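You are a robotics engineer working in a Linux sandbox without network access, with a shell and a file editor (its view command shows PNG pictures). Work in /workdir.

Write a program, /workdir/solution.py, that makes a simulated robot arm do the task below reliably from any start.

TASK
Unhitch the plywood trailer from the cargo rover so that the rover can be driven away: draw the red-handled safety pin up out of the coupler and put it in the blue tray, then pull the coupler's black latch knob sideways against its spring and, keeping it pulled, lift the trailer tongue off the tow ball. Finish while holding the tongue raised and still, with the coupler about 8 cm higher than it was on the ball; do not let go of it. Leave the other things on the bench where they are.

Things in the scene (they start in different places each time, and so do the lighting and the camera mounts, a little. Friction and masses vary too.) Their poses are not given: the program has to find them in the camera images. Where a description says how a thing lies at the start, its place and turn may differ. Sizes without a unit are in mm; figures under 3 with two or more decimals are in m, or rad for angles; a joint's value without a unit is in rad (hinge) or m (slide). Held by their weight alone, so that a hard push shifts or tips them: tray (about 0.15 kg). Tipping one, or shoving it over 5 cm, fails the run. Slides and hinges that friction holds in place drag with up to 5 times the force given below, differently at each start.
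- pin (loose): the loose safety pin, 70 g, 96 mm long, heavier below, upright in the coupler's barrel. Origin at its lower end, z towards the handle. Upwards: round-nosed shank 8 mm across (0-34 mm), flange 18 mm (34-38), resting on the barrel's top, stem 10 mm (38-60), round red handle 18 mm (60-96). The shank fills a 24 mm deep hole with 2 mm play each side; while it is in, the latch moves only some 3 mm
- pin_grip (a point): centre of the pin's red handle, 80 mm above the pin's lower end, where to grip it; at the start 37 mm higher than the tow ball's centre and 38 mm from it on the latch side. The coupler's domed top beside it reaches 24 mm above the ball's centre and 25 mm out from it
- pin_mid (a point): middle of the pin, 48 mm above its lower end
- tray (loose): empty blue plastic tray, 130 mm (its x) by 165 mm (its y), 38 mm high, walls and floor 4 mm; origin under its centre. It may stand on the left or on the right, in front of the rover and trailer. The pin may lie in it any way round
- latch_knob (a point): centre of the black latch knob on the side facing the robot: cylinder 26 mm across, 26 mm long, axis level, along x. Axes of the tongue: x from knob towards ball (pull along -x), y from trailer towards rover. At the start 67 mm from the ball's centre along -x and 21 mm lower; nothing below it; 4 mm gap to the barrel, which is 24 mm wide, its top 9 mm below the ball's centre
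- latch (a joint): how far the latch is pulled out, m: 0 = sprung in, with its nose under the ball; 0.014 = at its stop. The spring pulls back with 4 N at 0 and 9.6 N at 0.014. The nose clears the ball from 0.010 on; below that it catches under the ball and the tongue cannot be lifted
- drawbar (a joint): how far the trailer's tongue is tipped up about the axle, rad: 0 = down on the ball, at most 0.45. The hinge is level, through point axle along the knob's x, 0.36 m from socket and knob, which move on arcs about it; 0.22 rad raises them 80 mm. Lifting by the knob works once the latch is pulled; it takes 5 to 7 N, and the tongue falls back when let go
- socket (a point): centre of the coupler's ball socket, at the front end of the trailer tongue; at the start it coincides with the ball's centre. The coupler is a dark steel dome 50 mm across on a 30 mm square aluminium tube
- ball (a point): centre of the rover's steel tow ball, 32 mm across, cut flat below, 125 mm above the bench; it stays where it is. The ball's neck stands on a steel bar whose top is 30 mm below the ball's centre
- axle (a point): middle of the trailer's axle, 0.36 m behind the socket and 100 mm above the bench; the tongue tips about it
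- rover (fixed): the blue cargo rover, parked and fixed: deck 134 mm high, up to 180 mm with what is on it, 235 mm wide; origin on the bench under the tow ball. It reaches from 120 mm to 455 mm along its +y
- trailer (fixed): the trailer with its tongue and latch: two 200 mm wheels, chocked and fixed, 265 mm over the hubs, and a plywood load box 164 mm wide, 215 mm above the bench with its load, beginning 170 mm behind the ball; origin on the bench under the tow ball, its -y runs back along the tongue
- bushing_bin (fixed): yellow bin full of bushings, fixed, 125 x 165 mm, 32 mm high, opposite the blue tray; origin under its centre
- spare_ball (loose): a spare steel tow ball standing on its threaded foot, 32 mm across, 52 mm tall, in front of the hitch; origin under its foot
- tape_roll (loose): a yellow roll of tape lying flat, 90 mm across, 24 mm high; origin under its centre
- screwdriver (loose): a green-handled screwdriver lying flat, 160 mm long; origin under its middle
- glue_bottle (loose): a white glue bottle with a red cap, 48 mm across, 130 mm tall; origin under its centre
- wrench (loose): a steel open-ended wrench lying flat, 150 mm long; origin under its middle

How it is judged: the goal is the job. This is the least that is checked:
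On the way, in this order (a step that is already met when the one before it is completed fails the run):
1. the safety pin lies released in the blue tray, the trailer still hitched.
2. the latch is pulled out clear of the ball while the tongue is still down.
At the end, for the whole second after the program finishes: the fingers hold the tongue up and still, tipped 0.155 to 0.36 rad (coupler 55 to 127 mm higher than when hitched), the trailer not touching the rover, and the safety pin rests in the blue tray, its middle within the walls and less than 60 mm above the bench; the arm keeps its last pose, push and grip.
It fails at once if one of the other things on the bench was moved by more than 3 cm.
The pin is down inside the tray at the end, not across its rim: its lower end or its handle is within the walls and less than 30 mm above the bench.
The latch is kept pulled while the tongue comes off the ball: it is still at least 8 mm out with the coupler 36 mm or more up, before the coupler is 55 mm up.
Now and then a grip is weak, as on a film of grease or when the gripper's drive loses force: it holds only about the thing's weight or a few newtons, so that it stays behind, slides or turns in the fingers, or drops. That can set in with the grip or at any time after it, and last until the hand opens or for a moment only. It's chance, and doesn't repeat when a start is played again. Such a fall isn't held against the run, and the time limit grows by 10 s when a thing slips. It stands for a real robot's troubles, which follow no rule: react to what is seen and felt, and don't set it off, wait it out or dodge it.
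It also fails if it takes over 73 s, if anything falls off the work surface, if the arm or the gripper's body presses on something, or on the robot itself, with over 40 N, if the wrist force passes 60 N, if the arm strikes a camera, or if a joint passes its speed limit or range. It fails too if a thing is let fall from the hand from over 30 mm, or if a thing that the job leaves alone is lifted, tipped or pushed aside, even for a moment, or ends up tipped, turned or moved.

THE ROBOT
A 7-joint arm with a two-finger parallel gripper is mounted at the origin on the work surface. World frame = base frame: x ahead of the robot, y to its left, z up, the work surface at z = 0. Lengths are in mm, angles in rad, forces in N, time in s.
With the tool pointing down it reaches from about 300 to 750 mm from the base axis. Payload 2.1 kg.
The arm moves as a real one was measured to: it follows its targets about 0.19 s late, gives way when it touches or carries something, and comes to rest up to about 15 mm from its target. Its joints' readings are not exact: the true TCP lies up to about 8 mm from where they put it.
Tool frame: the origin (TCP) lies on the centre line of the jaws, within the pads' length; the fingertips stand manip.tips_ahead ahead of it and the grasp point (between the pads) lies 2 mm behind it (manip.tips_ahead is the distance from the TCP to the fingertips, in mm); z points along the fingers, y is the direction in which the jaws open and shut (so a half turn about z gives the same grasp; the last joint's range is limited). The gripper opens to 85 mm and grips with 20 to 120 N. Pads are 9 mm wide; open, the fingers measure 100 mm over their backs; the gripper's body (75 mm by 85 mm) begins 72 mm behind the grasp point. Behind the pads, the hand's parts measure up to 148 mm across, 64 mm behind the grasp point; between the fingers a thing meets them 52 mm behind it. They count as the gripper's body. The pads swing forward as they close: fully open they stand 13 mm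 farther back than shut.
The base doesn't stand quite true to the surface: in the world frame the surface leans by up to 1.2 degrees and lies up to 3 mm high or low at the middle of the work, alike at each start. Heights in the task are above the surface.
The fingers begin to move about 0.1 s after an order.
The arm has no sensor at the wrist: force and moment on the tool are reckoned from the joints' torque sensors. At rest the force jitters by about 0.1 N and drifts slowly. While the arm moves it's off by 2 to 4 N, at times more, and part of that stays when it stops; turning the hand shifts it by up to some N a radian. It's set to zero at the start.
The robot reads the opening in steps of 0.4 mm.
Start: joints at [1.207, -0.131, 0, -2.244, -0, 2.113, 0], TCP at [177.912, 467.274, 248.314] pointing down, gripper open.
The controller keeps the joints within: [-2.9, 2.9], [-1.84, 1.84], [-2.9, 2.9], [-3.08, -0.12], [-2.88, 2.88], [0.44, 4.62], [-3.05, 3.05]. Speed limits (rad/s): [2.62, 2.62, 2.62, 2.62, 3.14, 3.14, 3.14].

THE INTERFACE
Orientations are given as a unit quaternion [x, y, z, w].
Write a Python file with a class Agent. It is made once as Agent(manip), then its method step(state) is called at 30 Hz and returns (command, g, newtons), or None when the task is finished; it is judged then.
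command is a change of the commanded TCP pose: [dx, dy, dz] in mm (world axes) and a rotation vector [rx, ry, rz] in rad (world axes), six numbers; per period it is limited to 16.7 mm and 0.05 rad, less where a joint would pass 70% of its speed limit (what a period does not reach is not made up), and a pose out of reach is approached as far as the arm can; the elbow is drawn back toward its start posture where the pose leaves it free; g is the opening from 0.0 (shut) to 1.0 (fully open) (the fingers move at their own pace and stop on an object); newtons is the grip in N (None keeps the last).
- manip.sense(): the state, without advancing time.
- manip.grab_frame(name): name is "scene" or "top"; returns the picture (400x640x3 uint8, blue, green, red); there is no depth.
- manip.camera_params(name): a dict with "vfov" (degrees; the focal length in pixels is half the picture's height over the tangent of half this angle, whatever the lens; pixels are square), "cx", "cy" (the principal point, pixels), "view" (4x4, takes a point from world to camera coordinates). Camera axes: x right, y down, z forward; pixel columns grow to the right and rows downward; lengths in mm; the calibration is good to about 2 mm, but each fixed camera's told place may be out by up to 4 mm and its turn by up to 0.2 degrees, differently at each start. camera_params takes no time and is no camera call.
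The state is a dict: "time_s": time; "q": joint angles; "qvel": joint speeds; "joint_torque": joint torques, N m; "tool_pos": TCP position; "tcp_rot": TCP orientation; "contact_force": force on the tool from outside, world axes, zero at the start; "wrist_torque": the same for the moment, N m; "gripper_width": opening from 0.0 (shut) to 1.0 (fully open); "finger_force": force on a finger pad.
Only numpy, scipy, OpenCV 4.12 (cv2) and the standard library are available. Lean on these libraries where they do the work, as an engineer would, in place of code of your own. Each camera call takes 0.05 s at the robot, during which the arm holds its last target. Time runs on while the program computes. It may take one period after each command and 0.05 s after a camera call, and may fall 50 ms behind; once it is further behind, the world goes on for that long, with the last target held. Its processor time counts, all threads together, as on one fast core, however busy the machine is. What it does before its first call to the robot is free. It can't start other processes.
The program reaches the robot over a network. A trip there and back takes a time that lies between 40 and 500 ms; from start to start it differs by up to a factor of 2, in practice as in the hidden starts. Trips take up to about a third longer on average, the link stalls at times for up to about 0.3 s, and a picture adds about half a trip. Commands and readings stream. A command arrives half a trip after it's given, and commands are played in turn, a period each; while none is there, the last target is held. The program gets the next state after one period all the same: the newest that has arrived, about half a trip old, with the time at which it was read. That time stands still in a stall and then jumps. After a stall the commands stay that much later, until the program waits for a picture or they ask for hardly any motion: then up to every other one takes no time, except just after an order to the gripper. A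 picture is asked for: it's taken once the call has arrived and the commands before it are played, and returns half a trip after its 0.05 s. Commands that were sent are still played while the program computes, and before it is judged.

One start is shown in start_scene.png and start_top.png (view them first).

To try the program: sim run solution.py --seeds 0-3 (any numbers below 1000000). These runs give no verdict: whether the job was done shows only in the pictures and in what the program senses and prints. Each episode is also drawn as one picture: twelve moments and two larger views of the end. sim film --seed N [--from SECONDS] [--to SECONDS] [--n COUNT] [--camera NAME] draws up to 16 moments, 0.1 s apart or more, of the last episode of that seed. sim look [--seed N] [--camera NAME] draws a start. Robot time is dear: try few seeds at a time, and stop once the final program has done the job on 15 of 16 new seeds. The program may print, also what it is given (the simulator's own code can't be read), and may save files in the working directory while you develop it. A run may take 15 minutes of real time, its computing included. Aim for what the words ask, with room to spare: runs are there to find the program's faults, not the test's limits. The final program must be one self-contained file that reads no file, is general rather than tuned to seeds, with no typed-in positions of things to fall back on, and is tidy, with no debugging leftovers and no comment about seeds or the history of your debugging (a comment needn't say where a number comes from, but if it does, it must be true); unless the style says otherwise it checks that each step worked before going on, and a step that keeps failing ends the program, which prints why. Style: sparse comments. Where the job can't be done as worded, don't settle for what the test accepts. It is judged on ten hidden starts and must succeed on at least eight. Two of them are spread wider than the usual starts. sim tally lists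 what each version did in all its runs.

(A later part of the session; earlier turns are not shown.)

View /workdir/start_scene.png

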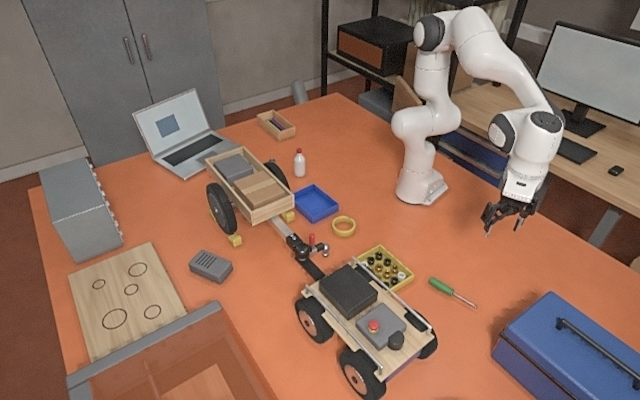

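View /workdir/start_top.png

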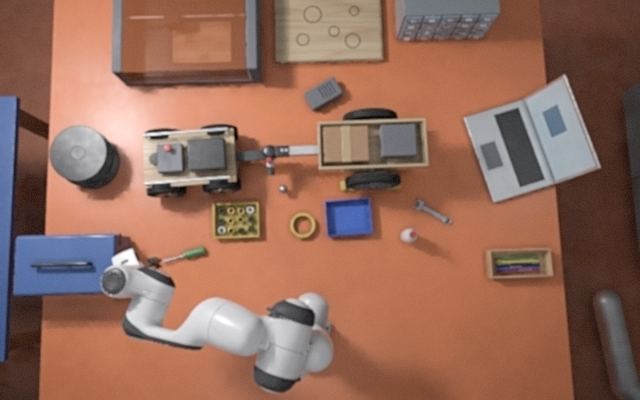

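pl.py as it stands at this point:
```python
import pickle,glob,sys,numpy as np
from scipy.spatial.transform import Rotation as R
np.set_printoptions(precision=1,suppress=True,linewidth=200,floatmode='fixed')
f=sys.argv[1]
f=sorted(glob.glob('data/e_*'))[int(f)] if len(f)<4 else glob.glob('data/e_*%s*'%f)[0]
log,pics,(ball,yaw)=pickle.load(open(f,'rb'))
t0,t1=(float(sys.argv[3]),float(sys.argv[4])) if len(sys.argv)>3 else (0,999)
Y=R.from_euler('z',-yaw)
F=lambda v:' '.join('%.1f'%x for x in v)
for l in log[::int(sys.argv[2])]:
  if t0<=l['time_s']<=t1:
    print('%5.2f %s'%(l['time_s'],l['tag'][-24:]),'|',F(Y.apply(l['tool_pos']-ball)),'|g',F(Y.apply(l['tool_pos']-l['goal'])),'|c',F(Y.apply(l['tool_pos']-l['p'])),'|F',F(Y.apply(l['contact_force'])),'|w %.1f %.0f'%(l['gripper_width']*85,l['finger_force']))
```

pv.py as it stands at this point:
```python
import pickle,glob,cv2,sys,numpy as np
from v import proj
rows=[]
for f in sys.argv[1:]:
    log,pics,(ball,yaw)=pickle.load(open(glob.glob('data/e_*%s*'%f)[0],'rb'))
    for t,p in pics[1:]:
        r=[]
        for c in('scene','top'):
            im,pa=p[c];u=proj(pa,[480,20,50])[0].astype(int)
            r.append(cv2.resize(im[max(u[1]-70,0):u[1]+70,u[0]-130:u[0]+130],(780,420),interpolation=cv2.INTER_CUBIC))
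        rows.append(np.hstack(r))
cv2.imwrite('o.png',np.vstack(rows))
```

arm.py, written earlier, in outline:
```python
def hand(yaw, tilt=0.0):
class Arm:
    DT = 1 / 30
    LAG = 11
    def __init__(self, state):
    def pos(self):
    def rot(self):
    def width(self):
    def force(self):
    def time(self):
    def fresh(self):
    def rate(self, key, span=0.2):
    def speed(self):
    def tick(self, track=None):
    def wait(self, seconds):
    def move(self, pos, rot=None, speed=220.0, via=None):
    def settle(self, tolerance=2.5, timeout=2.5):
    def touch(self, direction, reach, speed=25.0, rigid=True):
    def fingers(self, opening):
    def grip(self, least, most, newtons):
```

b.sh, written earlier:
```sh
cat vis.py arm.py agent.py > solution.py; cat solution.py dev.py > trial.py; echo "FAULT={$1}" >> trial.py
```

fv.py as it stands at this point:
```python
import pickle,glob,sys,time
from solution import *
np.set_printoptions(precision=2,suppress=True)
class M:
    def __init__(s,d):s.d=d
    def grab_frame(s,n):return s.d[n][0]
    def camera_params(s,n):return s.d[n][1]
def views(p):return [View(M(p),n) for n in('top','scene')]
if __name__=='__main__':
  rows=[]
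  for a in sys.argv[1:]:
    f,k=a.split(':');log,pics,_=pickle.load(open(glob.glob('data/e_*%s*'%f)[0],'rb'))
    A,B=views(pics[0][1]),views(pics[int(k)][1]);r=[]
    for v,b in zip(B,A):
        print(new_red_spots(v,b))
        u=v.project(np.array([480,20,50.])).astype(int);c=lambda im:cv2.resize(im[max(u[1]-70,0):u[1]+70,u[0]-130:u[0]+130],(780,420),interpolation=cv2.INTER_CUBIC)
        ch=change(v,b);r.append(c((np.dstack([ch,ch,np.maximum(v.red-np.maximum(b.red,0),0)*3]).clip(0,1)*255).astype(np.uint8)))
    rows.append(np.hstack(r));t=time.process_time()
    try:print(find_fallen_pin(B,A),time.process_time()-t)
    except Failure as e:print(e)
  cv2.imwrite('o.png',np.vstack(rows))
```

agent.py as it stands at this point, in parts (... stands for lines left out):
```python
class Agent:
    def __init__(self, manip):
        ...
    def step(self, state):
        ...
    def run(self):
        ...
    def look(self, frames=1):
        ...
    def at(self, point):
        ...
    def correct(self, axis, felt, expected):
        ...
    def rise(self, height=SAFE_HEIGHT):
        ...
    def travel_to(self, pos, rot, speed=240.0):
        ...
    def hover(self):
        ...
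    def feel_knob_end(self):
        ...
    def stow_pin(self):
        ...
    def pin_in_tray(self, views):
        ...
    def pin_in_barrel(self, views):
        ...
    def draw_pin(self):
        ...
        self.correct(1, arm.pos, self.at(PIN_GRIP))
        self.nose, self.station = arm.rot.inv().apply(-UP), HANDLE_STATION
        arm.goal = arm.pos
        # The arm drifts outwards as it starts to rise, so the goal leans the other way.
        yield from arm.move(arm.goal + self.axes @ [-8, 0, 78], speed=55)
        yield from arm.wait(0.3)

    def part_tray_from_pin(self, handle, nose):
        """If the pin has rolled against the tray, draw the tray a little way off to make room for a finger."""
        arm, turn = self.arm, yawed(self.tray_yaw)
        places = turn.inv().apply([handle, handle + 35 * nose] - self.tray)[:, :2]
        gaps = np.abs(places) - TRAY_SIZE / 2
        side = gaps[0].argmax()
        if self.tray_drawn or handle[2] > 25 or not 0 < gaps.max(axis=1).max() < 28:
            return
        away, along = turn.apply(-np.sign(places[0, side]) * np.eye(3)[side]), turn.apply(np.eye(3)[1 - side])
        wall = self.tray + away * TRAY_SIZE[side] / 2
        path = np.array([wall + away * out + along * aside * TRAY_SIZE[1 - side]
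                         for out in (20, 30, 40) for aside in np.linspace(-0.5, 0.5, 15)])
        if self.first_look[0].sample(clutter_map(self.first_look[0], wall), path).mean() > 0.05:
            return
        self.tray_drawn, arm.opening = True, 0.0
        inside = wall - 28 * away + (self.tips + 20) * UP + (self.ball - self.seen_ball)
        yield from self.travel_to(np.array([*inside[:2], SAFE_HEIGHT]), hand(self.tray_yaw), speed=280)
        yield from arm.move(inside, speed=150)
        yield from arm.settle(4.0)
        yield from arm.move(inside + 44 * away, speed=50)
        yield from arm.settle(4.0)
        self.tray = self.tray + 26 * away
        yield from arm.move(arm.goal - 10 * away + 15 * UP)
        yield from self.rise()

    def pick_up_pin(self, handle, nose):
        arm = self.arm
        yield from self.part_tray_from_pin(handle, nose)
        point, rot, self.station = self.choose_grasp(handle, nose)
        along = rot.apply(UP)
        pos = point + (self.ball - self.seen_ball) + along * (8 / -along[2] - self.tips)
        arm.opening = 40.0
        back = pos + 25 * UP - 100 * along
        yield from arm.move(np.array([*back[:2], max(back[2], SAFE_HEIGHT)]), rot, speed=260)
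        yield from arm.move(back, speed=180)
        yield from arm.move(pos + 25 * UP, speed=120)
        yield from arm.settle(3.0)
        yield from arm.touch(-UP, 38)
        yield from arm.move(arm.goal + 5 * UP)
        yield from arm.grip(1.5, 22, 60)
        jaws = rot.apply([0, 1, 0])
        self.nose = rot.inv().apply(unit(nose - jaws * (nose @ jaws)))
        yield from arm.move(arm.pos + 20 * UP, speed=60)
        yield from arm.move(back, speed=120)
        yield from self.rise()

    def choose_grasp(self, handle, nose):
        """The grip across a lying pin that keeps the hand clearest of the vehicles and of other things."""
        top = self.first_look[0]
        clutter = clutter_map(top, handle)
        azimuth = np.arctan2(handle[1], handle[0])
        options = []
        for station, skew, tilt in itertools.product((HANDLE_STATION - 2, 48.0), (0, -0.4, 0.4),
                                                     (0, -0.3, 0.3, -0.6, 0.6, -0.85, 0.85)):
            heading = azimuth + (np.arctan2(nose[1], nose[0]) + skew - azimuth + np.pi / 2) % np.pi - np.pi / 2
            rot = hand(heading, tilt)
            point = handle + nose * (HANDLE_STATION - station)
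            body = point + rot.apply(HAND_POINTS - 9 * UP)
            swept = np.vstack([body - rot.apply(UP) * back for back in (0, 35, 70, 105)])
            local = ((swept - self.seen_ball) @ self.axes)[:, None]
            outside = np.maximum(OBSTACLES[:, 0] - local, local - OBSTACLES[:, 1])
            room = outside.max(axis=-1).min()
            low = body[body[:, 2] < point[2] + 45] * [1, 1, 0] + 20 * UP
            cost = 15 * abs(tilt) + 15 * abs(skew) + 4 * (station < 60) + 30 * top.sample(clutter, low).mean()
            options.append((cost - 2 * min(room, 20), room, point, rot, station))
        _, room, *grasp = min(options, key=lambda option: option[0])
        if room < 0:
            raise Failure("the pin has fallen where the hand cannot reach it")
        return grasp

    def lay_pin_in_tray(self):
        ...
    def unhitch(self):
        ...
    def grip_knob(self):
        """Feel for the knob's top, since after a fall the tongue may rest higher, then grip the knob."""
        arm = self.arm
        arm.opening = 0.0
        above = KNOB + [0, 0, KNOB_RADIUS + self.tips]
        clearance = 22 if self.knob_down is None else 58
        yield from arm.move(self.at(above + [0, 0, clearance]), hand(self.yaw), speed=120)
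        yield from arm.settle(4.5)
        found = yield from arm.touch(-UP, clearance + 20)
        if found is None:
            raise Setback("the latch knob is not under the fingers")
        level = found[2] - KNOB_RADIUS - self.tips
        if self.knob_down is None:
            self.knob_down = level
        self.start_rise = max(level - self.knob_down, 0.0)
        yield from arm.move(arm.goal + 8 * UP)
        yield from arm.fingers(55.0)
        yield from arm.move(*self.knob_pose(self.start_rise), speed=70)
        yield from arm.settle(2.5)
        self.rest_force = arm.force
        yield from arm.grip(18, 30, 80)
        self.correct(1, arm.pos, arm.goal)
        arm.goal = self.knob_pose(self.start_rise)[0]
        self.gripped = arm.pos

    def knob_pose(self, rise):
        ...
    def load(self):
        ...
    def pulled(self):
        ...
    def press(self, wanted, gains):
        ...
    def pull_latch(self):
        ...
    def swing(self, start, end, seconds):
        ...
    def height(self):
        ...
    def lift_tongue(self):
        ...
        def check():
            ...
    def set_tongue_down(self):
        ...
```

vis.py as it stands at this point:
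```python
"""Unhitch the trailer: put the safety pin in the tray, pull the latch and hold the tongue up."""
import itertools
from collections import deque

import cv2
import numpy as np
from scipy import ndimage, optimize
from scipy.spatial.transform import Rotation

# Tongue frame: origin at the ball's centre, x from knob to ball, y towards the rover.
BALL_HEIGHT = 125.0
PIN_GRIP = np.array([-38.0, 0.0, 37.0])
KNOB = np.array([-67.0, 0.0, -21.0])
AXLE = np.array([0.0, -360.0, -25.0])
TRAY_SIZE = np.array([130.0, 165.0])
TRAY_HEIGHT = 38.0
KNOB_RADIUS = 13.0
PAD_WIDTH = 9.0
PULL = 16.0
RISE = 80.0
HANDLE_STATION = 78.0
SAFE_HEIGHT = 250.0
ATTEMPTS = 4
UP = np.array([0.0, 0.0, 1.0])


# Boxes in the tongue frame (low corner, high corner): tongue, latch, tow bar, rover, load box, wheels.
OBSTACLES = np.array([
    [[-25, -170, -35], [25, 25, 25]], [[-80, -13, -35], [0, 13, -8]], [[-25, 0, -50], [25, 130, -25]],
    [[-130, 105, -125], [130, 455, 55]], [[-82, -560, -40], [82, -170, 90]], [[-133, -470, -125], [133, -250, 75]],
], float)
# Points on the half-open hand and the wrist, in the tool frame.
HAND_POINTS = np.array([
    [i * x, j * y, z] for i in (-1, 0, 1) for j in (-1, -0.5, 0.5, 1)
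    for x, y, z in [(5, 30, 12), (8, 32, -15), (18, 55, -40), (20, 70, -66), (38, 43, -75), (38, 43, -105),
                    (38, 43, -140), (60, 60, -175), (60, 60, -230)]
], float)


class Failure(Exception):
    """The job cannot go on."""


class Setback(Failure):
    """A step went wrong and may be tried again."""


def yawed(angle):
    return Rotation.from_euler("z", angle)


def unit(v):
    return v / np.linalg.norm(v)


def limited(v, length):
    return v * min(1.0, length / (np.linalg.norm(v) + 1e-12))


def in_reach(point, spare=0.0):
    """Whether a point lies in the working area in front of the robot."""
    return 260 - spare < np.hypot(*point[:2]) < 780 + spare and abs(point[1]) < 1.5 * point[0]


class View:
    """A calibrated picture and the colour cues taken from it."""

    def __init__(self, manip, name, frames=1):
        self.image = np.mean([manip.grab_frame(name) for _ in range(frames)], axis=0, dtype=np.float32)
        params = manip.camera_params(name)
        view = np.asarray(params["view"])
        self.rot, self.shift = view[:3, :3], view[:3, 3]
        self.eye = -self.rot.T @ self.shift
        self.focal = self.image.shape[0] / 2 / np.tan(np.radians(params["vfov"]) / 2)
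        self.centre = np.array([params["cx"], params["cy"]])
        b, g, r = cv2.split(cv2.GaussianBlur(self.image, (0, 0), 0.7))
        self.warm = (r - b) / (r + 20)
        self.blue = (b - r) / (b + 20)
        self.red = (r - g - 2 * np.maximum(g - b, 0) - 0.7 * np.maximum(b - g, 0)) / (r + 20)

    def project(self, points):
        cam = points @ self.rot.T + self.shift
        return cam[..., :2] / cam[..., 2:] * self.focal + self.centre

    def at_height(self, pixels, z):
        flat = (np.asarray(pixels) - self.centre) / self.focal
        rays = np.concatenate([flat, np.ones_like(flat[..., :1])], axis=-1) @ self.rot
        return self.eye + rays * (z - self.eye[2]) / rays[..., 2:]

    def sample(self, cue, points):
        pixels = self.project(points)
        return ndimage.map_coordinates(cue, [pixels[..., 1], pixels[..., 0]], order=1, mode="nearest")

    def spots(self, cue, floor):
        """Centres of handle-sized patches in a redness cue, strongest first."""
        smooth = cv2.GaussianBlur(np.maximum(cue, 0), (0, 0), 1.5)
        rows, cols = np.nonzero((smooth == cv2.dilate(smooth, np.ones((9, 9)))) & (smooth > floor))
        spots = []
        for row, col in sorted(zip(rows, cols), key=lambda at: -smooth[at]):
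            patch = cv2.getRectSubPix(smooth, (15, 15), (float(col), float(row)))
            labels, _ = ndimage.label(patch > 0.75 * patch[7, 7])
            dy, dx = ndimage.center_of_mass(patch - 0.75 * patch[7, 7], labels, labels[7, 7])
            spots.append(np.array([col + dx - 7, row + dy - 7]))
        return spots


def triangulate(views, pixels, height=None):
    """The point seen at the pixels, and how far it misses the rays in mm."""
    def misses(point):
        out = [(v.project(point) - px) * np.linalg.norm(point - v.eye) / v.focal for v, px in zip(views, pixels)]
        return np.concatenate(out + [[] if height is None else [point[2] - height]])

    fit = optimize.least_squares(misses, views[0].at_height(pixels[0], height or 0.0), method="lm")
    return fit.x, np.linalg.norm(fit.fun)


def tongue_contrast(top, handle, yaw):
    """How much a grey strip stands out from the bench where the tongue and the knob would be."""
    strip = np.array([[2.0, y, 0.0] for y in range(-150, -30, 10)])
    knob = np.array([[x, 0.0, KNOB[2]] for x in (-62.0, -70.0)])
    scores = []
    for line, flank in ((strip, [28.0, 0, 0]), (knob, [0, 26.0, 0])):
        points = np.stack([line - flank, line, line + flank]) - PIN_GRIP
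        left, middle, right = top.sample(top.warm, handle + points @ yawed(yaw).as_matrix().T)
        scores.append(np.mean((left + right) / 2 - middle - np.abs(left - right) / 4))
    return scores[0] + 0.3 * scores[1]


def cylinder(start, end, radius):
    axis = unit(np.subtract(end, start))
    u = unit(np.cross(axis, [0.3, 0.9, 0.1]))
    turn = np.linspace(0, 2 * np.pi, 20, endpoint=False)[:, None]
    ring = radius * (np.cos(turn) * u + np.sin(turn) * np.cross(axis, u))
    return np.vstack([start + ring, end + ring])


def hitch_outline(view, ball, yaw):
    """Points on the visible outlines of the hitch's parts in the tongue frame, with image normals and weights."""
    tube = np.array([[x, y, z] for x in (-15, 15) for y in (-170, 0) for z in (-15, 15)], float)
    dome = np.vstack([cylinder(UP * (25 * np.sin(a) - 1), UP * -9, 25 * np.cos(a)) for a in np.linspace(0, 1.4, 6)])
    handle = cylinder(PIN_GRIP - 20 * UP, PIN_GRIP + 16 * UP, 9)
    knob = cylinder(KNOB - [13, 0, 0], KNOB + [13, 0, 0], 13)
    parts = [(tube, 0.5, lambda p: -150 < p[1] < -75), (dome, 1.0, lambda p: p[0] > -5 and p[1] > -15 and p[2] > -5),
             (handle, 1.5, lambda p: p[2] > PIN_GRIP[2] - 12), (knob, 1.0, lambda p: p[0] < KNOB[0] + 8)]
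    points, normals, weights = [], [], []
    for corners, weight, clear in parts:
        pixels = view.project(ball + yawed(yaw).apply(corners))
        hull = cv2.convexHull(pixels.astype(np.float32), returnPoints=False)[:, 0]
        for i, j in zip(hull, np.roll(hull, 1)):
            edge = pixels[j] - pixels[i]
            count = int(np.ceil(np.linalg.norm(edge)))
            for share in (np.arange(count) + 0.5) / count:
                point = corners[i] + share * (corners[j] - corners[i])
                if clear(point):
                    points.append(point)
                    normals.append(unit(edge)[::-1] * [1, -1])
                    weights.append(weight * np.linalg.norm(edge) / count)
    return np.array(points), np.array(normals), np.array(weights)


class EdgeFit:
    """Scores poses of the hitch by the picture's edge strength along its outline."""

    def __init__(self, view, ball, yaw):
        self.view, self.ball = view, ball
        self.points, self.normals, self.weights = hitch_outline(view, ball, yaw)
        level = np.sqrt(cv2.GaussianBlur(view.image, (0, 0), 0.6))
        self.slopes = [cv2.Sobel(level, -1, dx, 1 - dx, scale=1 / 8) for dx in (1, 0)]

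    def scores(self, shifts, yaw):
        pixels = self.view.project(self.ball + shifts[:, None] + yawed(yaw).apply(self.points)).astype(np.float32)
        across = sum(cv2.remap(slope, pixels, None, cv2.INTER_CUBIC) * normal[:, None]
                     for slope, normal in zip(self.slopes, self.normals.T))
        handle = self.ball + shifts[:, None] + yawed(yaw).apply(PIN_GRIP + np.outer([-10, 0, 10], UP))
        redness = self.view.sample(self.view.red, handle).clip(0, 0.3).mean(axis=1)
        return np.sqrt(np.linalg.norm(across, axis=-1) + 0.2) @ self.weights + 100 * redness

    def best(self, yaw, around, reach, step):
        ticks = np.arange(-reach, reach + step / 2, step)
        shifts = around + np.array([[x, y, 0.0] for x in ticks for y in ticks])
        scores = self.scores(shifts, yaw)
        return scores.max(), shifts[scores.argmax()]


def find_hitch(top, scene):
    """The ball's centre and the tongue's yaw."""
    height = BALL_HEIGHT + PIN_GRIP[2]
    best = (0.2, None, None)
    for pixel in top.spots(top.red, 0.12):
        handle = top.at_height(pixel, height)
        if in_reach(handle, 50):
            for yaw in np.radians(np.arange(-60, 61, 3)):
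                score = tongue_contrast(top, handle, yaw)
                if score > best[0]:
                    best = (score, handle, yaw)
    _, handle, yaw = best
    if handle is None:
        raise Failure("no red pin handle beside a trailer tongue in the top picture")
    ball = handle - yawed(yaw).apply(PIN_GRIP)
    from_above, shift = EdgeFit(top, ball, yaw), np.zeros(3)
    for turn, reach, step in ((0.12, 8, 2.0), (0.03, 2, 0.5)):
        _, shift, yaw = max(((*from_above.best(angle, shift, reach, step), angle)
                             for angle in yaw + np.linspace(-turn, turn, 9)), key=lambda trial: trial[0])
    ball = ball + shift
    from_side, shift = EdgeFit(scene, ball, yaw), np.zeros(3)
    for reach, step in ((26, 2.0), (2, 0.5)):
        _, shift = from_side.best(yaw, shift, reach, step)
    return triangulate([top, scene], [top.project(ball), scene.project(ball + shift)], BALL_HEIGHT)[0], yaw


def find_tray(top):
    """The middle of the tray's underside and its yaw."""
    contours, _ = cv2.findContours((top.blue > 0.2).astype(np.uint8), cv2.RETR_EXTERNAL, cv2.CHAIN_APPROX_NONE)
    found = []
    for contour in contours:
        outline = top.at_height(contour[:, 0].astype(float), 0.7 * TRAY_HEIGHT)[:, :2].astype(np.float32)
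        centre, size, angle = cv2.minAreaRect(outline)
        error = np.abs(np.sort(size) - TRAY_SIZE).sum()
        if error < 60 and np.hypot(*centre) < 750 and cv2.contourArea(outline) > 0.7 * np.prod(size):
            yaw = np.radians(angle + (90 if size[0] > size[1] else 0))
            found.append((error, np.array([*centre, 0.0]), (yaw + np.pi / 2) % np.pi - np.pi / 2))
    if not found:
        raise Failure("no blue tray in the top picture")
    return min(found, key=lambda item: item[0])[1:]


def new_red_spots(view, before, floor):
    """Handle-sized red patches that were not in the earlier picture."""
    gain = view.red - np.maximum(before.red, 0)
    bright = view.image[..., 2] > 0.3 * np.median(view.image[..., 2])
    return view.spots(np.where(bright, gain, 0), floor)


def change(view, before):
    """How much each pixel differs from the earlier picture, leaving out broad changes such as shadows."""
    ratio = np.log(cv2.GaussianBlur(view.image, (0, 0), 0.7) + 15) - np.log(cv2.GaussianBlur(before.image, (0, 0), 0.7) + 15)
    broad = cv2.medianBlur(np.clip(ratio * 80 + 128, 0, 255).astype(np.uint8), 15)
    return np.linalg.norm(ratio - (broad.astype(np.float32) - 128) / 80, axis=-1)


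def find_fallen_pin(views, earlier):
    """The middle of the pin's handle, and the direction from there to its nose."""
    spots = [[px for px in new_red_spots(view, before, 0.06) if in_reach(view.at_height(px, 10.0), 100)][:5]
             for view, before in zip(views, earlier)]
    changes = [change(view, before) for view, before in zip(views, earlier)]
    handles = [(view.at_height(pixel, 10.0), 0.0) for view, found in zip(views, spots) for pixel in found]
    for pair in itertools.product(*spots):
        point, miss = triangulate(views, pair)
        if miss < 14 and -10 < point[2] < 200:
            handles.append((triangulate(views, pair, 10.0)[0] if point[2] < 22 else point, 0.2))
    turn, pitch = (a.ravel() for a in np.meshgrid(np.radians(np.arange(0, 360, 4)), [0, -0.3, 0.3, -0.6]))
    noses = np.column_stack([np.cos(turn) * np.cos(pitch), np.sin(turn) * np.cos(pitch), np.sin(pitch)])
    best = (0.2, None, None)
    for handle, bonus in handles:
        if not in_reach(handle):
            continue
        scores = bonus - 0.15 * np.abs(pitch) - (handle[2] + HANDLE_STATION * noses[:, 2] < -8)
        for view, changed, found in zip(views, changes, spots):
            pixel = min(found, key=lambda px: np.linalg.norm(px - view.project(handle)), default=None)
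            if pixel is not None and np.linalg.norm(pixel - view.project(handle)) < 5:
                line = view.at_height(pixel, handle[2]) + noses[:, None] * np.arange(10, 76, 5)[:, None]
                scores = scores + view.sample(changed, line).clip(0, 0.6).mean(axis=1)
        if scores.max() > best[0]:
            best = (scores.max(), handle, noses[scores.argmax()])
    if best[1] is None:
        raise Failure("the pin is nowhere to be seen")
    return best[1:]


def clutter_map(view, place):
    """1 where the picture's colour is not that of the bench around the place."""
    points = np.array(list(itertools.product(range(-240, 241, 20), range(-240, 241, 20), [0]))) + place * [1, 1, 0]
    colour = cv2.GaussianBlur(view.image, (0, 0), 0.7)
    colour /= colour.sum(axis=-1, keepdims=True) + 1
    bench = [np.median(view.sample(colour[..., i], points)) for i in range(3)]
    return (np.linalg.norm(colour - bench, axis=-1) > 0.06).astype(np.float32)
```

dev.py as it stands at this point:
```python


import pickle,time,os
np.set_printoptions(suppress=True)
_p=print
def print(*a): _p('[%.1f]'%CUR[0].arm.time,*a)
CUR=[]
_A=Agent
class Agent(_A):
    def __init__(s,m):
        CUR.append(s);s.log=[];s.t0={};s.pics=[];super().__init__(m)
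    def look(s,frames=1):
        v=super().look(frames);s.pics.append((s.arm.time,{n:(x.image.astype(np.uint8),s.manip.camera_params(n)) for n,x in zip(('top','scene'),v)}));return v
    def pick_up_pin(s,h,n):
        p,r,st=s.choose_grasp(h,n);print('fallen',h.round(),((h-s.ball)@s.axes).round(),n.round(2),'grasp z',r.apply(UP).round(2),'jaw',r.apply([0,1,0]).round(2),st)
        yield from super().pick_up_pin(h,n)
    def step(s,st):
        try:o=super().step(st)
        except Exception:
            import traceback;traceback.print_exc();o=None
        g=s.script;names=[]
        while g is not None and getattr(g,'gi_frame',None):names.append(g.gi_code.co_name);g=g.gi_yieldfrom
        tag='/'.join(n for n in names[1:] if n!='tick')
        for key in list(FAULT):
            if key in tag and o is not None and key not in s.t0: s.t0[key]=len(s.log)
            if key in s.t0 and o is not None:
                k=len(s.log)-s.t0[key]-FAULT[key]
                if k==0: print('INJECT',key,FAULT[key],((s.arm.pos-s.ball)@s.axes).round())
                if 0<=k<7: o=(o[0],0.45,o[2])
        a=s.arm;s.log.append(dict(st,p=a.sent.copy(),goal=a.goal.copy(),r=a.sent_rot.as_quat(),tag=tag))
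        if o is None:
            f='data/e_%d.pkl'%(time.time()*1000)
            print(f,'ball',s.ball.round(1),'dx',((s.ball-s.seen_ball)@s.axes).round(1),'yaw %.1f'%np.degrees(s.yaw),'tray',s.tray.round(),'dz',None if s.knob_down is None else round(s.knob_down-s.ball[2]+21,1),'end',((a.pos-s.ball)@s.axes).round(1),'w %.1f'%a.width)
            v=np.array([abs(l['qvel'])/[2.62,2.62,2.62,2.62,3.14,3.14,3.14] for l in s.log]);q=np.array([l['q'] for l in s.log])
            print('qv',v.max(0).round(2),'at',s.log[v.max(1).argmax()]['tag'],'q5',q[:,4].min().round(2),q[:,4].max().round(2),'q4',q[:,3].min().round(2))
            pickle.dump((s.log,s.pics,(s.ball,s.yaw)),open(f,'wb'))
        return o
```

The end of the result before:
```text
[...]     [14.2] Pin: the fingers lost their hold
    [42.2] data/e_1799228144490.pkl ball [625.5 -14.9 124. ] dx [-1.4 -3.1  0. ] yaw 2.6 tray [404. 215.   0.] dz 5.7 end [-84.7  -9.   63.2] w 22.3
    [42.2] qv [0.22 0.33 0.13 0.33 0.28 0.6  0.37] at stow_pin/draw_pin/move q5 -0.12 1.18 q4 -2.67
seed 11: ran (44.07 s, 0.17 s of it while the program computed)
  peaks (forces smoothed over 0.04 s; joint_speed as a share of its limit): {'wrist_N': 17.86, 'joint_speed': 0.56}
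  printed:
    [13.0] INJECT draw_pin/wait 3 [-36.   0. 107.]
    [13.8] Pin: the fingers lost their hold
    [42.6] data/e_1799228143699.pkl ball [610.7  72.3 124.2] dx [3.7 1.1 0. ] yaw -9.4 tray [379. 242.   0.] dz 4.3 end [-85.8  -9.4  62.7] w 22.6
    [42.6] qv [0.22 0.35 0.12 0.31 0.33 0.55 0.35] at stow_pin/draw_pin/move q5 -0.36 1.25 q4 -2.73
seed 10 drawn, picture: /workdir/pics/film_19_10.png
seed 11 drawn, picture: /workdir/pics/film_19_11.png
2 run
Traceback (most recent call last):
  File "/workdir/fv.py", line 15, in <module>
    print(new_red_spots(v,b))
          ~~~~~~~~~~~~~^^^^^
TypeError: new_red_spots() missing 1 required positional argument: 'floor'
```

```bash
cd /workdir; sed -i 's/new_red_spots(v,b)/new_red_spots(v,b,.06)[:6]/' fv.py; python3 fv.py 584928:2 631930:2 065373:2; python3 pl.py 065373 8 23 40; python3 pv.py 065373; sim film --seed 6 --from 23 --to 40 --n 12
```

View /workdir/o.png

```text
[array([379.27, 202.34]), array([270.97, 321.27]), array([314.29, 341.4 ]), array([298.93, 328.49]), array([201.06, 306.29])]
[array([272.36, 186.6 ]), array([507.53, 206.04])]
(array([ 457.24, -286.74,   10.15]), array([-0.17,  0.98,  0.  ])) 0.09471597799999998
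[array([295.44, 191.33]), array([232.86, 297.21]), array([236.38, 298.94]), array([272.49, 311.17]), array([284.94, 300.81]), array([311.08, 297.61])]
[array([322.25, 244.64]), array([442.71, 123.62]), array([521.86, 189.72]), array([507.53, 216.2 ])]
(array([487.59,  56.94,   9.38]), array([-0.31,  0.95,  0.  ])) 0.09295802799999997
[array([357.07, 200.04]), array([271.58, 321.22]), array([298.92, 328.55]), array([314.16, 341.19]), array([165.49, 281.03]), array([204.35, 305.43])]
[array([281.76, 198.65]), array([507.46, 206.24]), array([505.15, 192.52]), array([490.84, 145.09]), array([492.59, 220.74])]
(array([ 465.21, -203.51,    9.68]), array([0.77, 0.64, 0.  ])) 0.09577047900000002
23.02 _up_pin/pick_up_pin/move | -441.2 201.0 131.4 |g -42.6 115.8 5.8 |c -43.7 117.3 1.1 |F 0.6 0.0 1.3 |w 40.0 0
23.28 _up_pin/pick_up_pin/move | -397.6 105.6 133.1 |g -42.9 113.8 7.4 |c -44.0 115.3 2.8 |F 1.5 -0.7 1.1 |w 40.0 0
23.54 _up_pin/pick_up_pin/move | -357.2 10.0 134.2 |g -44.3 107.4 8.4 |c -45.4 108.9 3.7 |F 1.8 -1.0 1.4 |w 40.0 0
23.81 _up_pin/pick_up_pin/move | -319.5 -79.6 135.6 |g -43.3 95.9 9.8 |c -44.4 97.4 5.1 |F 1.7 -0.8 2.2 |w 40.0 0
24.07 _up_pin/pick_up_pin/move | -288.2 -152.7 137.3 |g -40.3 83.1 11.3 |c -41.5 84.6 6.7 |F 2.7 -2.4 2.9 |w 40.0 0
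24.35 _up_pin/pick_up_pin/move | -259.4 -222.9 135.9 |g -28.2 48.5 9.9 |c -29.3 50.0 5.3 |F 3.3 -3.0 3.2 |w 40.0 0
24.61 _up_pin/pick_up_pin/move | -240.3 -262.7 133.7 |g -12.3 15.4 14.2 |c -13.4 16.9 9.5 |F 3.2 -2.7 2.9 |w 40.0 0
24.88 _up_pin/pick_up_pin/move | -231.8 -276.7 130.7 |g -3.7 1.4 68.1 |c -4.9 2.9 63.5 |F 2.2 -3.2 4.7 |w 40.0 0
25.15 _up_pin/pick_up_pin/move | -227.2 -279.0 91.3 |g 0.8 -0.9 85.6 |c -0.3 0.5 81.0 |F 2.5 -2.7 5.0 |w 40.0 0
25.41 _up_pin/pick_up_pin/move | -228.2 -275.9 26.6 |g -5.2 -0.0 35.4 |c -6.3 1.5 30.7 |F 2.9 -2.1 3.0 |w 40.0 0
25.67 _up_pin/pick_up_pin/move | -226.3 -273.4 2.2 |g -24.0 -6.8 44.2 |c -25.1 -5.3 39.6 |F 3.0 -2.4 3.7 |w 40.0 0
25.95 _up_pin/pick_up_pin/move | -210.1 -267.6 -26.7 |g -28.7 -10.2 48.6 |c -29.8 -8.7 44.0 |F 1.6 -4.0 4.1 |w 40.0 0
26.22 p_pin/pick_up_pin/settle | -189.0 -258.1 -60.4 |g -12.6 -2.9 23.0 |c -13.7 -1.4 18.3 |F 3.2 -2.5 3.2 |w 40.0 0
26.48 p_pin/pick_up_pin/settle | -179.1 -253.6 -73.9 |g -2.7 1.5 9.4 |c -4.4 3.3 6.3 |F 2.4 -3.0 3.6 |w 40.0 0
26.74 p_pin/pick_up_pin/settle | -178.0 -254.8 -76.3 |g -1.6 0.4 7.0 |c -4.3 2.7 8.0 |F 2.9 -2.9 4.1 |w 40.0 0
27.01 p_pin/pick_up_pin/settle | -177.6 -256.2 -79.2 |g -1.2 -1.0 4.2 |c -4.7 1.0 8.0 |F 2.7 -2.8 4.0 |w 40.0 0
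27.28 up_pin/pick_up_pin/touch | -176.6 -255.9 -82.7 |g -0.2 -0.7 4.8 |c -3.9 0.9 9.3 |F 2.8 -3.2 4.4 |w 40.0 0
27.53 up_pin/pick_up_pin/touch | -175.9 -255.5 -85.2 |g 0.6 -0.3 8.9 |c -3.1 1.3 13.4 |F 2.9 -3.1 4.6 |w 40.0 0
27.82 up_pin/pick_up_pin/touch | -176.0 -255.4 -91.4 |g 0.4 -0.2 9.4 |c -3.1 1.2 13.9 |F 1.9 -2.8 4.2 |w 40.0 0
28.07 up_pin/pick_up_pin/touch | -174.9 -255.2 -96.6 |g 1.5 0.0 10.9 |c -1.8 1.4 15.4 |F 2.5 -3.3 5.3 |w 40.0 1
28.35 up_pin/pick_up_pin/touch | -172.2 -255.1 -100.8 |g 4.2 0.1 13.3 |c 1.9 1.5 17.8 |F 3.3 -2.3 7.5 |w 40.0 1
28.61 up_pin/pick_up_pin/touch | -169.8 -255.0 -104.5 |g 6.6 0.2 16.3 |c 6.0 1.7 20.8 |F 4.0 -2.7 8.7 |w 40.0 2
28.88 up_pin/pick_up_pin/touch | -168.2 -255.0 -108.3 |g 8.2 0.2 19.2 |c 10.1 1.7 23.7 |F -2.8 -3.1 17.7 |w 40.0 7
29.15 _up_pin/pick_up_pin/move | -168.3 -255.1 -108.6 |g 8.1 0.1 -4.2 |c 10.0 1.6 0.3 |F -5.4 -0.9 27.3 |w 40.0 12
29.42 pick_up_pin/grip/fingers | -168.7 -255.0 -107.7 |g 7.8 0.2 -4.2 |c 9.7 1.8 0.3 |F 3.6 -3.4 4.3 |w 40.0 1
29.68 pick_up_pin/grip/fingers | -169.1 -258.5 -106.5 |g 7.4 -3.3 -3.0 |c 9.2 -1.8 1.5 |F 3.1 -3.5 5.7 |w 23.0 9
29.95 pick_up_pin/grip/fingers | -169.4 -259.6 -106.0 |g 7.1 -4.4 -2.6 |c 9.0 -2.8 1.9 |F 4.5 -3.8 4.2 |w 14.3 58
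30.22 _up_pin/pick_up_pin/move | -169.5 -259.4 -106.1 |g 1.2 -0.6 -16.8 |c 3.1 0.9 -12.3 |F 4.4 -4.5 5.1 |w 14.3 58
30.48 _up_pin/pick_up_pin/move | -169.1 -258.2 -103.9 |g 5.6 3.0 -25.5 |c 7.5 4.6 -21.0 |F 3.0 -3.0 2.3 |w 14.3 58
30.75 _up_pin/pick_up_pin/move | -166.7 -260.1 -92.4 |g 30.4 8.2 -46.7 |c 32.3 9.8 -42.2 |F 2.9 -2.8 2.0 |w 14.3 58
31.01 _up_pin/pick_up_pin/move | -172.0 -264.8 -67.5 |g 48.7 10.9 -56.0 |c 50.5 12.5 -51.4 |F 2.6 -2.4 2.1 |w 14.3 58
31.28 in/pick_up_pin/rise/move | -194.9 -275.8 -24.6 |g 33.1 2.3 -28.2 |c 35.0 3.9 -23.7 |F 2.7 -3.5 3.1 |w 14.3 58
31.55 in/pick_up_pin/rise/move | -218.7 -283.2 -2.1 |g 9.3 -5.1 -75.2 |c 11.2 -3.6 -70.7 |F 1.4 -3.7 1.9 |w 14.3 58
31.81 in/pick_up_pin/rise/move | -222.3 -275.9 29.4 |g 5.7 2.2 -96.6 |c 7.6 3.7 -92.1 |F 1.7 -2.7 0.9 |w 14.3 58
32.08 n_in_tray/travel_to/move | -222.1 -278.0 98.0 |g 7.7 1.0 -28.0 |c 9.6 2.5 -23.5 |F 3.3 -3.3 4.1 |w 14.3 58
32.34 n_in_tray/travel_to/move | -224.4 -284.1 122.6 |g 10.4 -2.7 -3.4 |c 12.2 -1.2 1.1 |F 2.3 -3.4 2.7 |w 14.3 58
32.62 n_in_tray/travel_to/move | -230.8 -281.3 122.8 |g 10.9 3.5 -3.2 |c 12.8 5.1 1.3 |F 2.4 -3.7 2.6 |w 14.3 58
32.88 n_in_tray/travel_to/move | -235.6 -281.4 124.1 |g 14.2 7.4 -1.9 |c 16.1 8.9 2.6 |F 4.0 -4.0 1.9 |w 14.3 58
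33.14 n_in_tray/travel_to/move | -242.3 -282.5 123.4 |g 15.9 10.3 -2.6 |c 17.8 11.9 1.9 |F 3.6 -5.8 1.2 |w 14.3 58
33.42 n_in_tray/travel_to/move | -249.0 -287.2 119.6 |g 16.7 9.3 -6.4 |c 18.6 10.9 -1.9 |F 3.1 -8.1 2.2 |w 14.3 58
33.68 n_in_tray/travel_to/move | -261.1 -290.5 115.6 |g 10.4 8.9 -10.4 |c 12.3 10.5 -5.9 |F 0.6 -8.8 1.1 |w 14.3 58
33.94 n_in_tray/travel_to/move | -271.1 -294.9 119.1 |g 3.5 6.0 -6.9 |c 5.4 7.5 -2.3 |F 0.5 -9.2 2.2 |w 14.3 58
34.22 pin/lay_pin_in_tray/move | -277.2 -298.4 121.3 |g -2.3 2.7 5.9 |c -0.4 4.2 10.4 |F 0.6 -9.6 0.5 |w 14.3 58
34.48 pin/lay_pin_in_tray/move | -276.8 -300.6 119.3 |g -1.9 0.5 50.4 |c -0.0 2.0 54.9 |F 0.0 -8.8 1.5 |w 14.3 58
34.75 pin/lay_pin_in_tray/move | -279.3 -304.0 97.8 |g -4.5 -2.9 81.6 |c -2.6 -1.4 86.2 |F -2.5 -10.1 2.0 |w 14.3 58
35.02 pin/lay_pin_in_tray/move | -280.1 -303.3 44.4 |g -5.2 -2.2 53.4 |c -3.4 -0.7 57.9 |F -1.3 -10.6 1.5 |w 14.3 58
35.27 n/lay_pin_in_tray/settle | -282.0 -302.5 -0.3 |g -7.1 -1.5 8.7 |c -5.2 0.1 13.2 |F -1.9 -10.1 0.2 |w 14.3 58
35.53 n/lay_pin_in_tray/settle | -282.8 -300.4 -15.2 |g -8.0 0.7 -6.2 |c -10.2 2.1 -3.1 |F -1.5 -9.1 0.1 |w 14.3 58
35.82 n/lay_pin_in_tray/settle | -280.7 -303.2 -12.6 |g -5.8 -2.2 -3.6 |c -11.8 -1.3 -3.1 |F -1.7 -9.9 0.4 |w 14.3 58
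36.08 in/lay_pin_in_tray/touch | -275.7 -302.8 -9.4 |g -0.8 -1.8 5.0 |c -8.2 -1.8 4.9 |F -2.2 -9.2 0.4 |w 14.3 58
36.35 in/lay_pin_in_tray/touch | -272.6 -301.9 -8.5 |g 2.3 -0.9 14.3 |c -4.7 -1.2 14.3 |F -2.3 -9.9 0.4 |w 14.3 58
36.61 in/lay_pin_in_tray/touch | -274.4 -301.7 -15.3 |g 0.5 -0.6 16.1 |c -6.4 -1.1 16.0 |F -1.4 -10.2 0.6 |w 14.3 58
36.88 in/lay_pin_in_tray/touch | -274.8 -301.6 -22.6 |g 0.0 -0.5 17.3 |c -6.8 -0.9 17.3 |F -0.9 -9.6 0.6 |w 14.3 58
37.15 in/lay_pin_in_tray/touch | -274.8 -301.8 -29.7 |g 0.0 -0.8 18.7 |c -6.9 -1.2 18.7 |F -1.5 -10.3 0.8 |w 14.3 58
37.42 in/lay_pin_in_tray/touch | -275.0 -301.9 -38.3 |g -0.1 -0.8 18.7 |c -7.0 -1.3 18.6 |F -1.2 -10.9 0.1 |w 14.3 58
37.67 in/lay_pin_in_tray/touch | -274.9 -302.0 -46.5 |g -0.0 -0.9 19.1 |c -6.9 -1.4 19.0 |F -2.0 -10.5 1.2 |w 14.3 58
37.93 in/lay_pin_in_tray/touch | -274.7 -302.1 -54.6 |g 0.1 -1.0 19.5 |c -6.7 -1.5 19.4 |F -1.3 -10.5 1.0 |w 14.3 58
38.22 in/lay_pin_in_tray/touch | -274.6 -302.1 -63.5 |g 0.2 -1.1 19.1 |c -6.6 -1.5 19.0 |F -1.1 -10.4 0.5 |w 14.3 58
38.48 in/lay_pin_in_tray/touch | -274.5 -302.2 -72.0 |g 0.4 -1.2 19.2 |c -6.5 -1.6 19.1 |F -1.8 -9.9 2.0 |w 14.3 58
38.75 in/lay_pin_in_tray/touch | -274.4 -302.2 -80.4 |g 0.5 -1.2 19.3 |c -6.4 -1.6 19.2 |F -1.1 -10.5 1.7 |w 14.3 58
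39.02 in/lay_pin_in_tray/touch | -273.9 -302.4 -88.3 |g 1.0 -1.4 19.9 |c -5.9 -1.8 19.8 |F -2.7 -9.5 3.7 |w 14.3 57
39.28 in/lay_pin_in_tray/touch | -272.2 -303.5 -93.4 |g 2.7 -2.5 23.3 |c -4.2 -2.9 23.3 |F -3.1 -9.2 5.3 |w 14.3 57
39.55 /lay_pin_in_tray/fingers | -269.5 -305.1 -96.3 |g 5.4 -4.1 -4.7 |c -1.5 -4.5 -4.7 |F -2.8 -10.3 8.3 |w 14.3 57
39.80 /lay_pin_in_tray/fingers | -266.3 -305.2 -97.8 |g 8.6 -4.2 -6.2 |c 1.7 -4.6 -6.3 |F -2.5 -10.7 1.9 |w 23.8 0
picture: /workdir/pics/part_2_6.png
```

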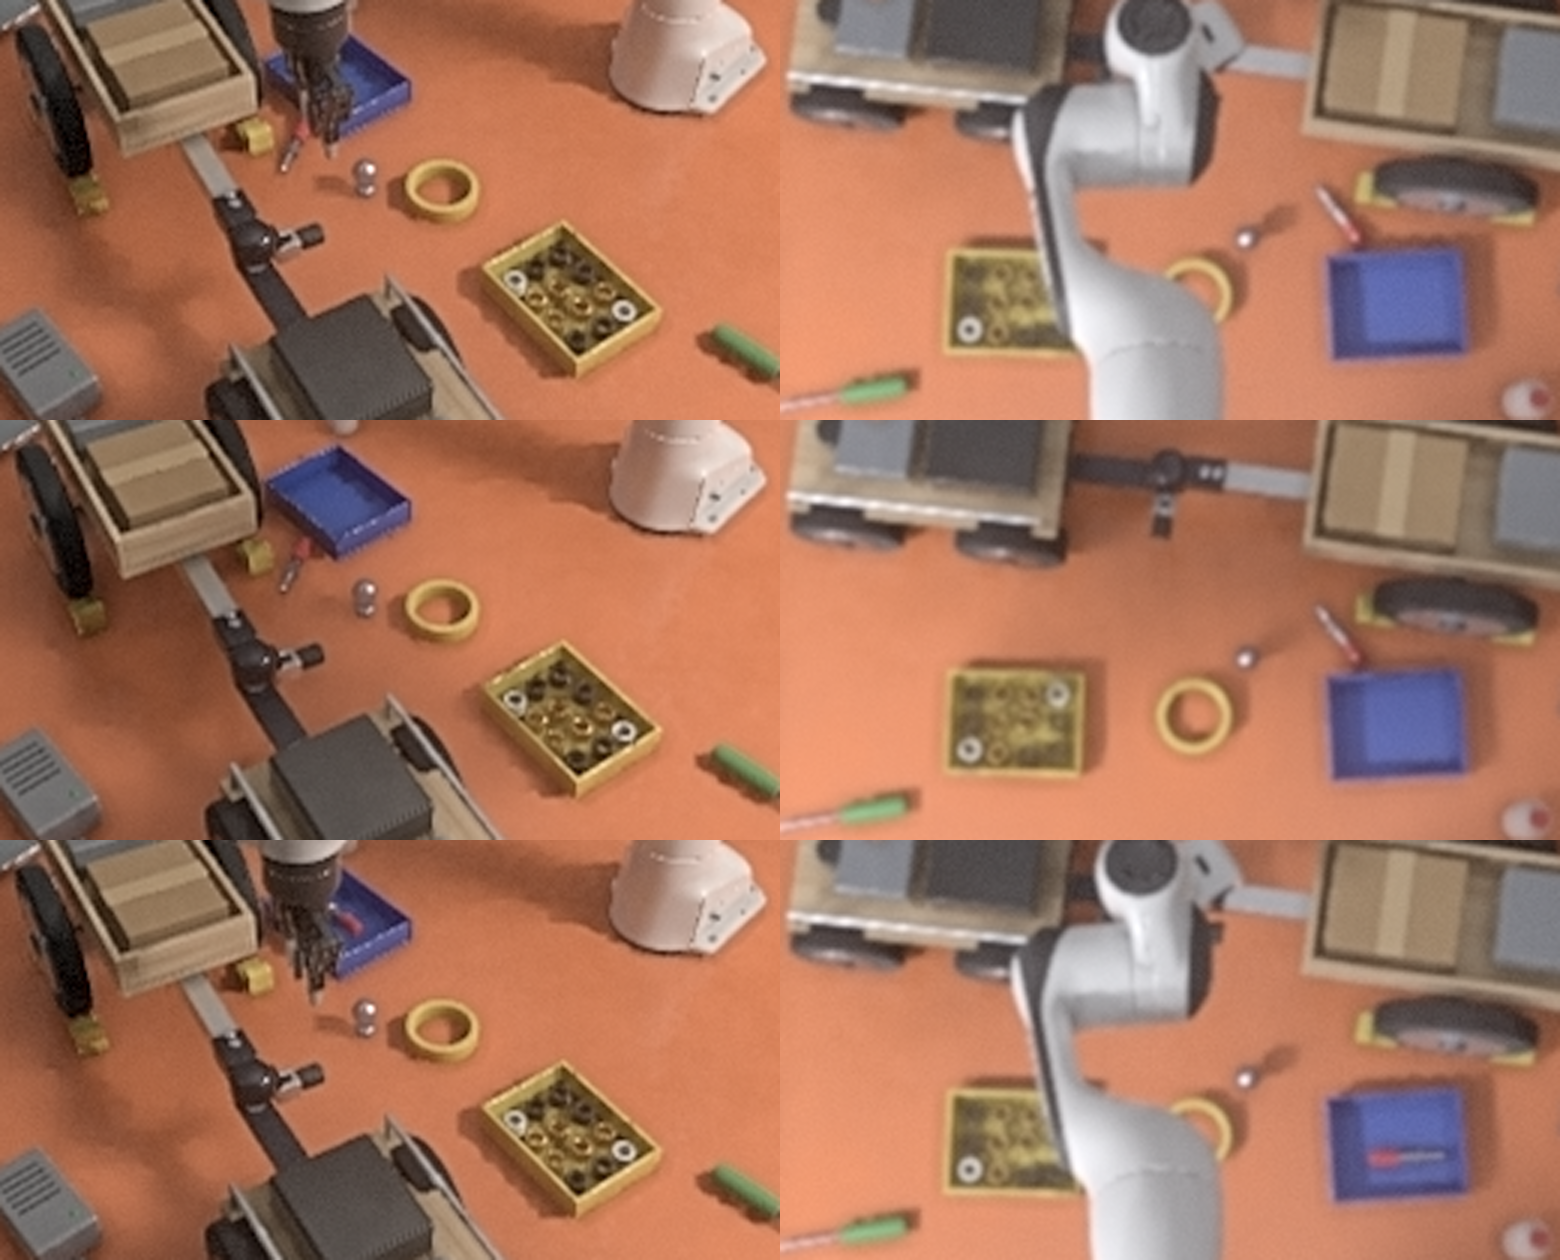

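```bash
cd /workdir; python3 - <<'E'
s=open('agent.py').read()
a=s.index('    def part_tray_from_pin');b=s.index('        away, along =')
s=s[:a]+'''    def part_tray_from_pin(self, handle):
        """Draw the tray a little way off a pin that has rolled against it, to make room for a finger."""
        arm, turn = self.arm, yawed(self.tray_yaw)
        place = turn.inv().apply(handle - self.tray)[:2]
        gaps = np.abs(place) - TRAY_SIZE / 2
        side = gaps.argmax()
        if self.tray_drawn or handle[2] > 25 or not 0 < gaps[side] < 35:
            return
'''+s[b:]
s=s.replace("places[0, side]","place[side]")
s=s.replace('''        yield from self.part_tray_from_pin(handle, nose)
        point, rot, self.station = self.choose_grasp(handle, nose)
''','''        if self.choose_grasp(handle, nose)[0] < 5:
            yield from self.part_tray_from_pin(handle)
        room, point, rot, self.station = self.choose_grasp(handle, nose)
        if room < -5:
            raise Failure("the pin has fallen where the hand cannot reach it")
''')
s=s.replace("yield from arm.touch(-UP, 38)","yield from arm.touch(-UP, 38, rigid=False)")
s=s.replace('''            local = ((swept - self.seen_ball) @ self.axes)[:, None]
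            outside = np.maximum(OBSTACLES[:, 0] - local, local - OBSTACLES[:, 1])
            room = outside.max(axis=-1).min()
''','''            room = min(clearance((swept - self.seen_ball) @ self.axes, OBSTACLES),
                       clearance(yawed(-self.tray_yaw).apply(swept - self.tray), TRAY_WALLS))
''').replace('''        _, room, *grasp = min(options, key=lambda option: option[0])
        if room < 0:
            raise Failure("the pin has fallen where the hand cannot reach it")
        return grasp
''','''        return min(options, key=lambda option: option[0])[1:]
''').replace('"""The grip across a lying pin that keeps the hand clearest of the vehicles and of other things."""','"""The grip on a lying pin with most room for the hand, as (room, point, rotation, distance from the nose)."""')
s=s.replace("for back in (0, 35, 70, 105)","for back in (0, 13, 35, 70, 105)").replace("(HANDLE_STATION - 2, 48.0), (0, -0.4, 0.4),","(HANDLE_STATION - 2, 48.0, 25.0), (0, -0.4, 0.4),").replace("4 * (station < 60)","0.15 * (HANDLE_STATION - station)")
s=s.replace("clearance = 22 if","gap = 22 if").replace("[0, 0, clearance]","[0, 0, gap]").replace("clearance + 20","gap + 20")
s=s.replace("cost - 2 * min(room, 20)","cost - 2 * min(room, 20) - 3 * min(room, 5)")
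open('agent.py','w').write(s)
s=open('vis.py').read()
s=s.replace("# Points on the half-open","""TRAY_WALLS = np.array([
    [[-65, -82, 0], [-61, 82, 38]], [[61, -82, 0], [65, 82, 38]],
    [[-65, -82, 0], [65, -78, 38]], [[-65, 78, 0], [65, 82, 38]],
], float)
# Points on the half-open""").replace("(5, 30, 12), (8, 32, -15)","(5, 28, 12), (8, 30, -15)").replace("for j in (-1, -0.5, 0.5, 1)","for j in (-1, -0.7, -0.3, 0.3, 0.7, 1)")
s=s.replace("def in_reach",'''def clearance(points, boxes):
    return np.maximum(boxes[:, 0] - points[:, None], points[:, None] - boxes[:, 1]).max(axis=-1).min()


def in_reach''')
open('vis.py','w').write(s)
s=open('dev.py').read()
s=s.replace("p,r,st=s.choose_grasp(h,n);print('fallen',","t=time.process_time();ro,p,r,st=s.choose_grasp(h,n);print('fallen room',round(ro),round(time.process_time()-t,2),")
s=s.replace("    def step(","""    def lay_pin_in_tray(s):
        t=s.tray
        if 'misplace' in FAULT: s.tray=t+yawed(s.tray_yaw).apply([FAULT.pop('misplace'),0,0])
        yield from super().lay_pin_in_tray()
        s.tray=t
    def step(""",1)
open('dev.py','w').write(s)
E
sh b.sh "'misplace':97"; sim run trial.py --seeds 7; sh b.sh "'lay_pin':12"; sim run trial.py --seeds 12-13
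```

```text
seed 7: ran (80.78 s, 0.45 s of it while the program computed)
  peaks (forces smoothed over 0.04 s; joint_speed as a share of its limit): {'wrist_N': 17.42, 'joint_speed': 0.44}
  printed:
    [25.4] fallen room -2 0.07 [449. 180.   9.] [-207.   84. -116.] [-0.24  0.97  0.  ] grasp z [ 0.  0. -1.] jaw [0.97 0.24 0.  ] 76.0
    [40.7] Pin: the grip is weak
    [47.4] fallen room 0 0.06 [409. 187.   9.] [-247.   89. -116.] [0.03 0.95 0.3 ] grasp z [ 0. -0. -1.] jaw [ 1.   -0.03  0.  ] 76.0
    [79.4] data/e_1799228343748.pkl ball [652.2  85.6 125.6] dx [ 1.8 -1.6  0. ] yaw -2.6 tray [339. 206.   0.] dz 3.9 end [-85.7  -8.9  59.7] w 22.3
    [79.4] qv [0.2  0.37 0.22 0.25 0.38 0.44 0.43] at stow_pin/draw_pin/move q5 -0.19 1.17 q4 -2.87
seed 7 drawn, picture: /workdir/pics/film_20_7.png
1 run
seed 12: ran (55.15 s, 0.41 s of it while the program computed)
  peaks (forces smoothed over 0.04 s; joint_speed as a share of its limit): {'wrist_N': 18.16, 'joint_speed': 0.58}
  printed:
    [12.8] INJECT lay_pin 12 [-38.   1. 105.]
    [13.6] Pin: the fingers lost their hold
    [19.0] fallen room 10 0.06 [579. 165.  10.] [-137.   82. -116.] [ 0.44 -0.9   0.  ] grasp z [-0.02  0.3  -0.96] jaw [1.   0.05 0.  ] 76.0
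    [53.7] data/e_1799228444123.pkl ball [713.8  79.  126.4] dx [-2.2 -4.1  0. ] yaw -0.9 tray [455. 178.   0.] dz 5.0 end [-83.4  -8.7  61.5] w 22.3
    [53.7] qv [0.2  0.27 0.24 0.29 0.18 0.45 0.58] at stow_pin/lay_pin_in_tray/lay_pin_in_tray/travel_to/move q5 -0.5 0.54 q4 -2.45
seed 13: ran (22.53 s, 0.38 s of it while the program computed)
  peaks (forces smoothed over 0.04 s; joint_speed as a share of its limit): {'wrist_N': 8.53, 'joint_speed': 0.43}
  printed:
    [13.4] INJECT lay_pin 12 [-38.  -1. 114.]
    [14.3] Pin: the fingers lost their hold
    [19.7] fallen room -9 0.07 [637. -32.  13.] [ -11. -118. -114.] [-0.24  0.97  0.  ] grasp z [ 0.45 -0.6  -0.66] jaw [-0.8 -0.6  0. ] 76.0
    [19.7] Giving up: the pin has fallen where the hand cannot reach it
    [19.7] data/e_1799228398543.pkl ball [662.8  83.5 126.2] dx [-1.4 -0.6  0. ] yaw -6.9 tray [ 402. -234.    0.] dz None end [-529.1  316.3  129.6] w 40.0
    [19.7] qv [0.22 0.23 0.18 0.26 0.2  0.43 0.21] at stow_pin/draw_pin/move q5 -0.24 0.22 q4 -2.4
seed 12 drawn, picture: /workdir/pics/film_22_12.png
seed 13 drawn, picture: /workdir/pics/film_22_13.png
2 run
```

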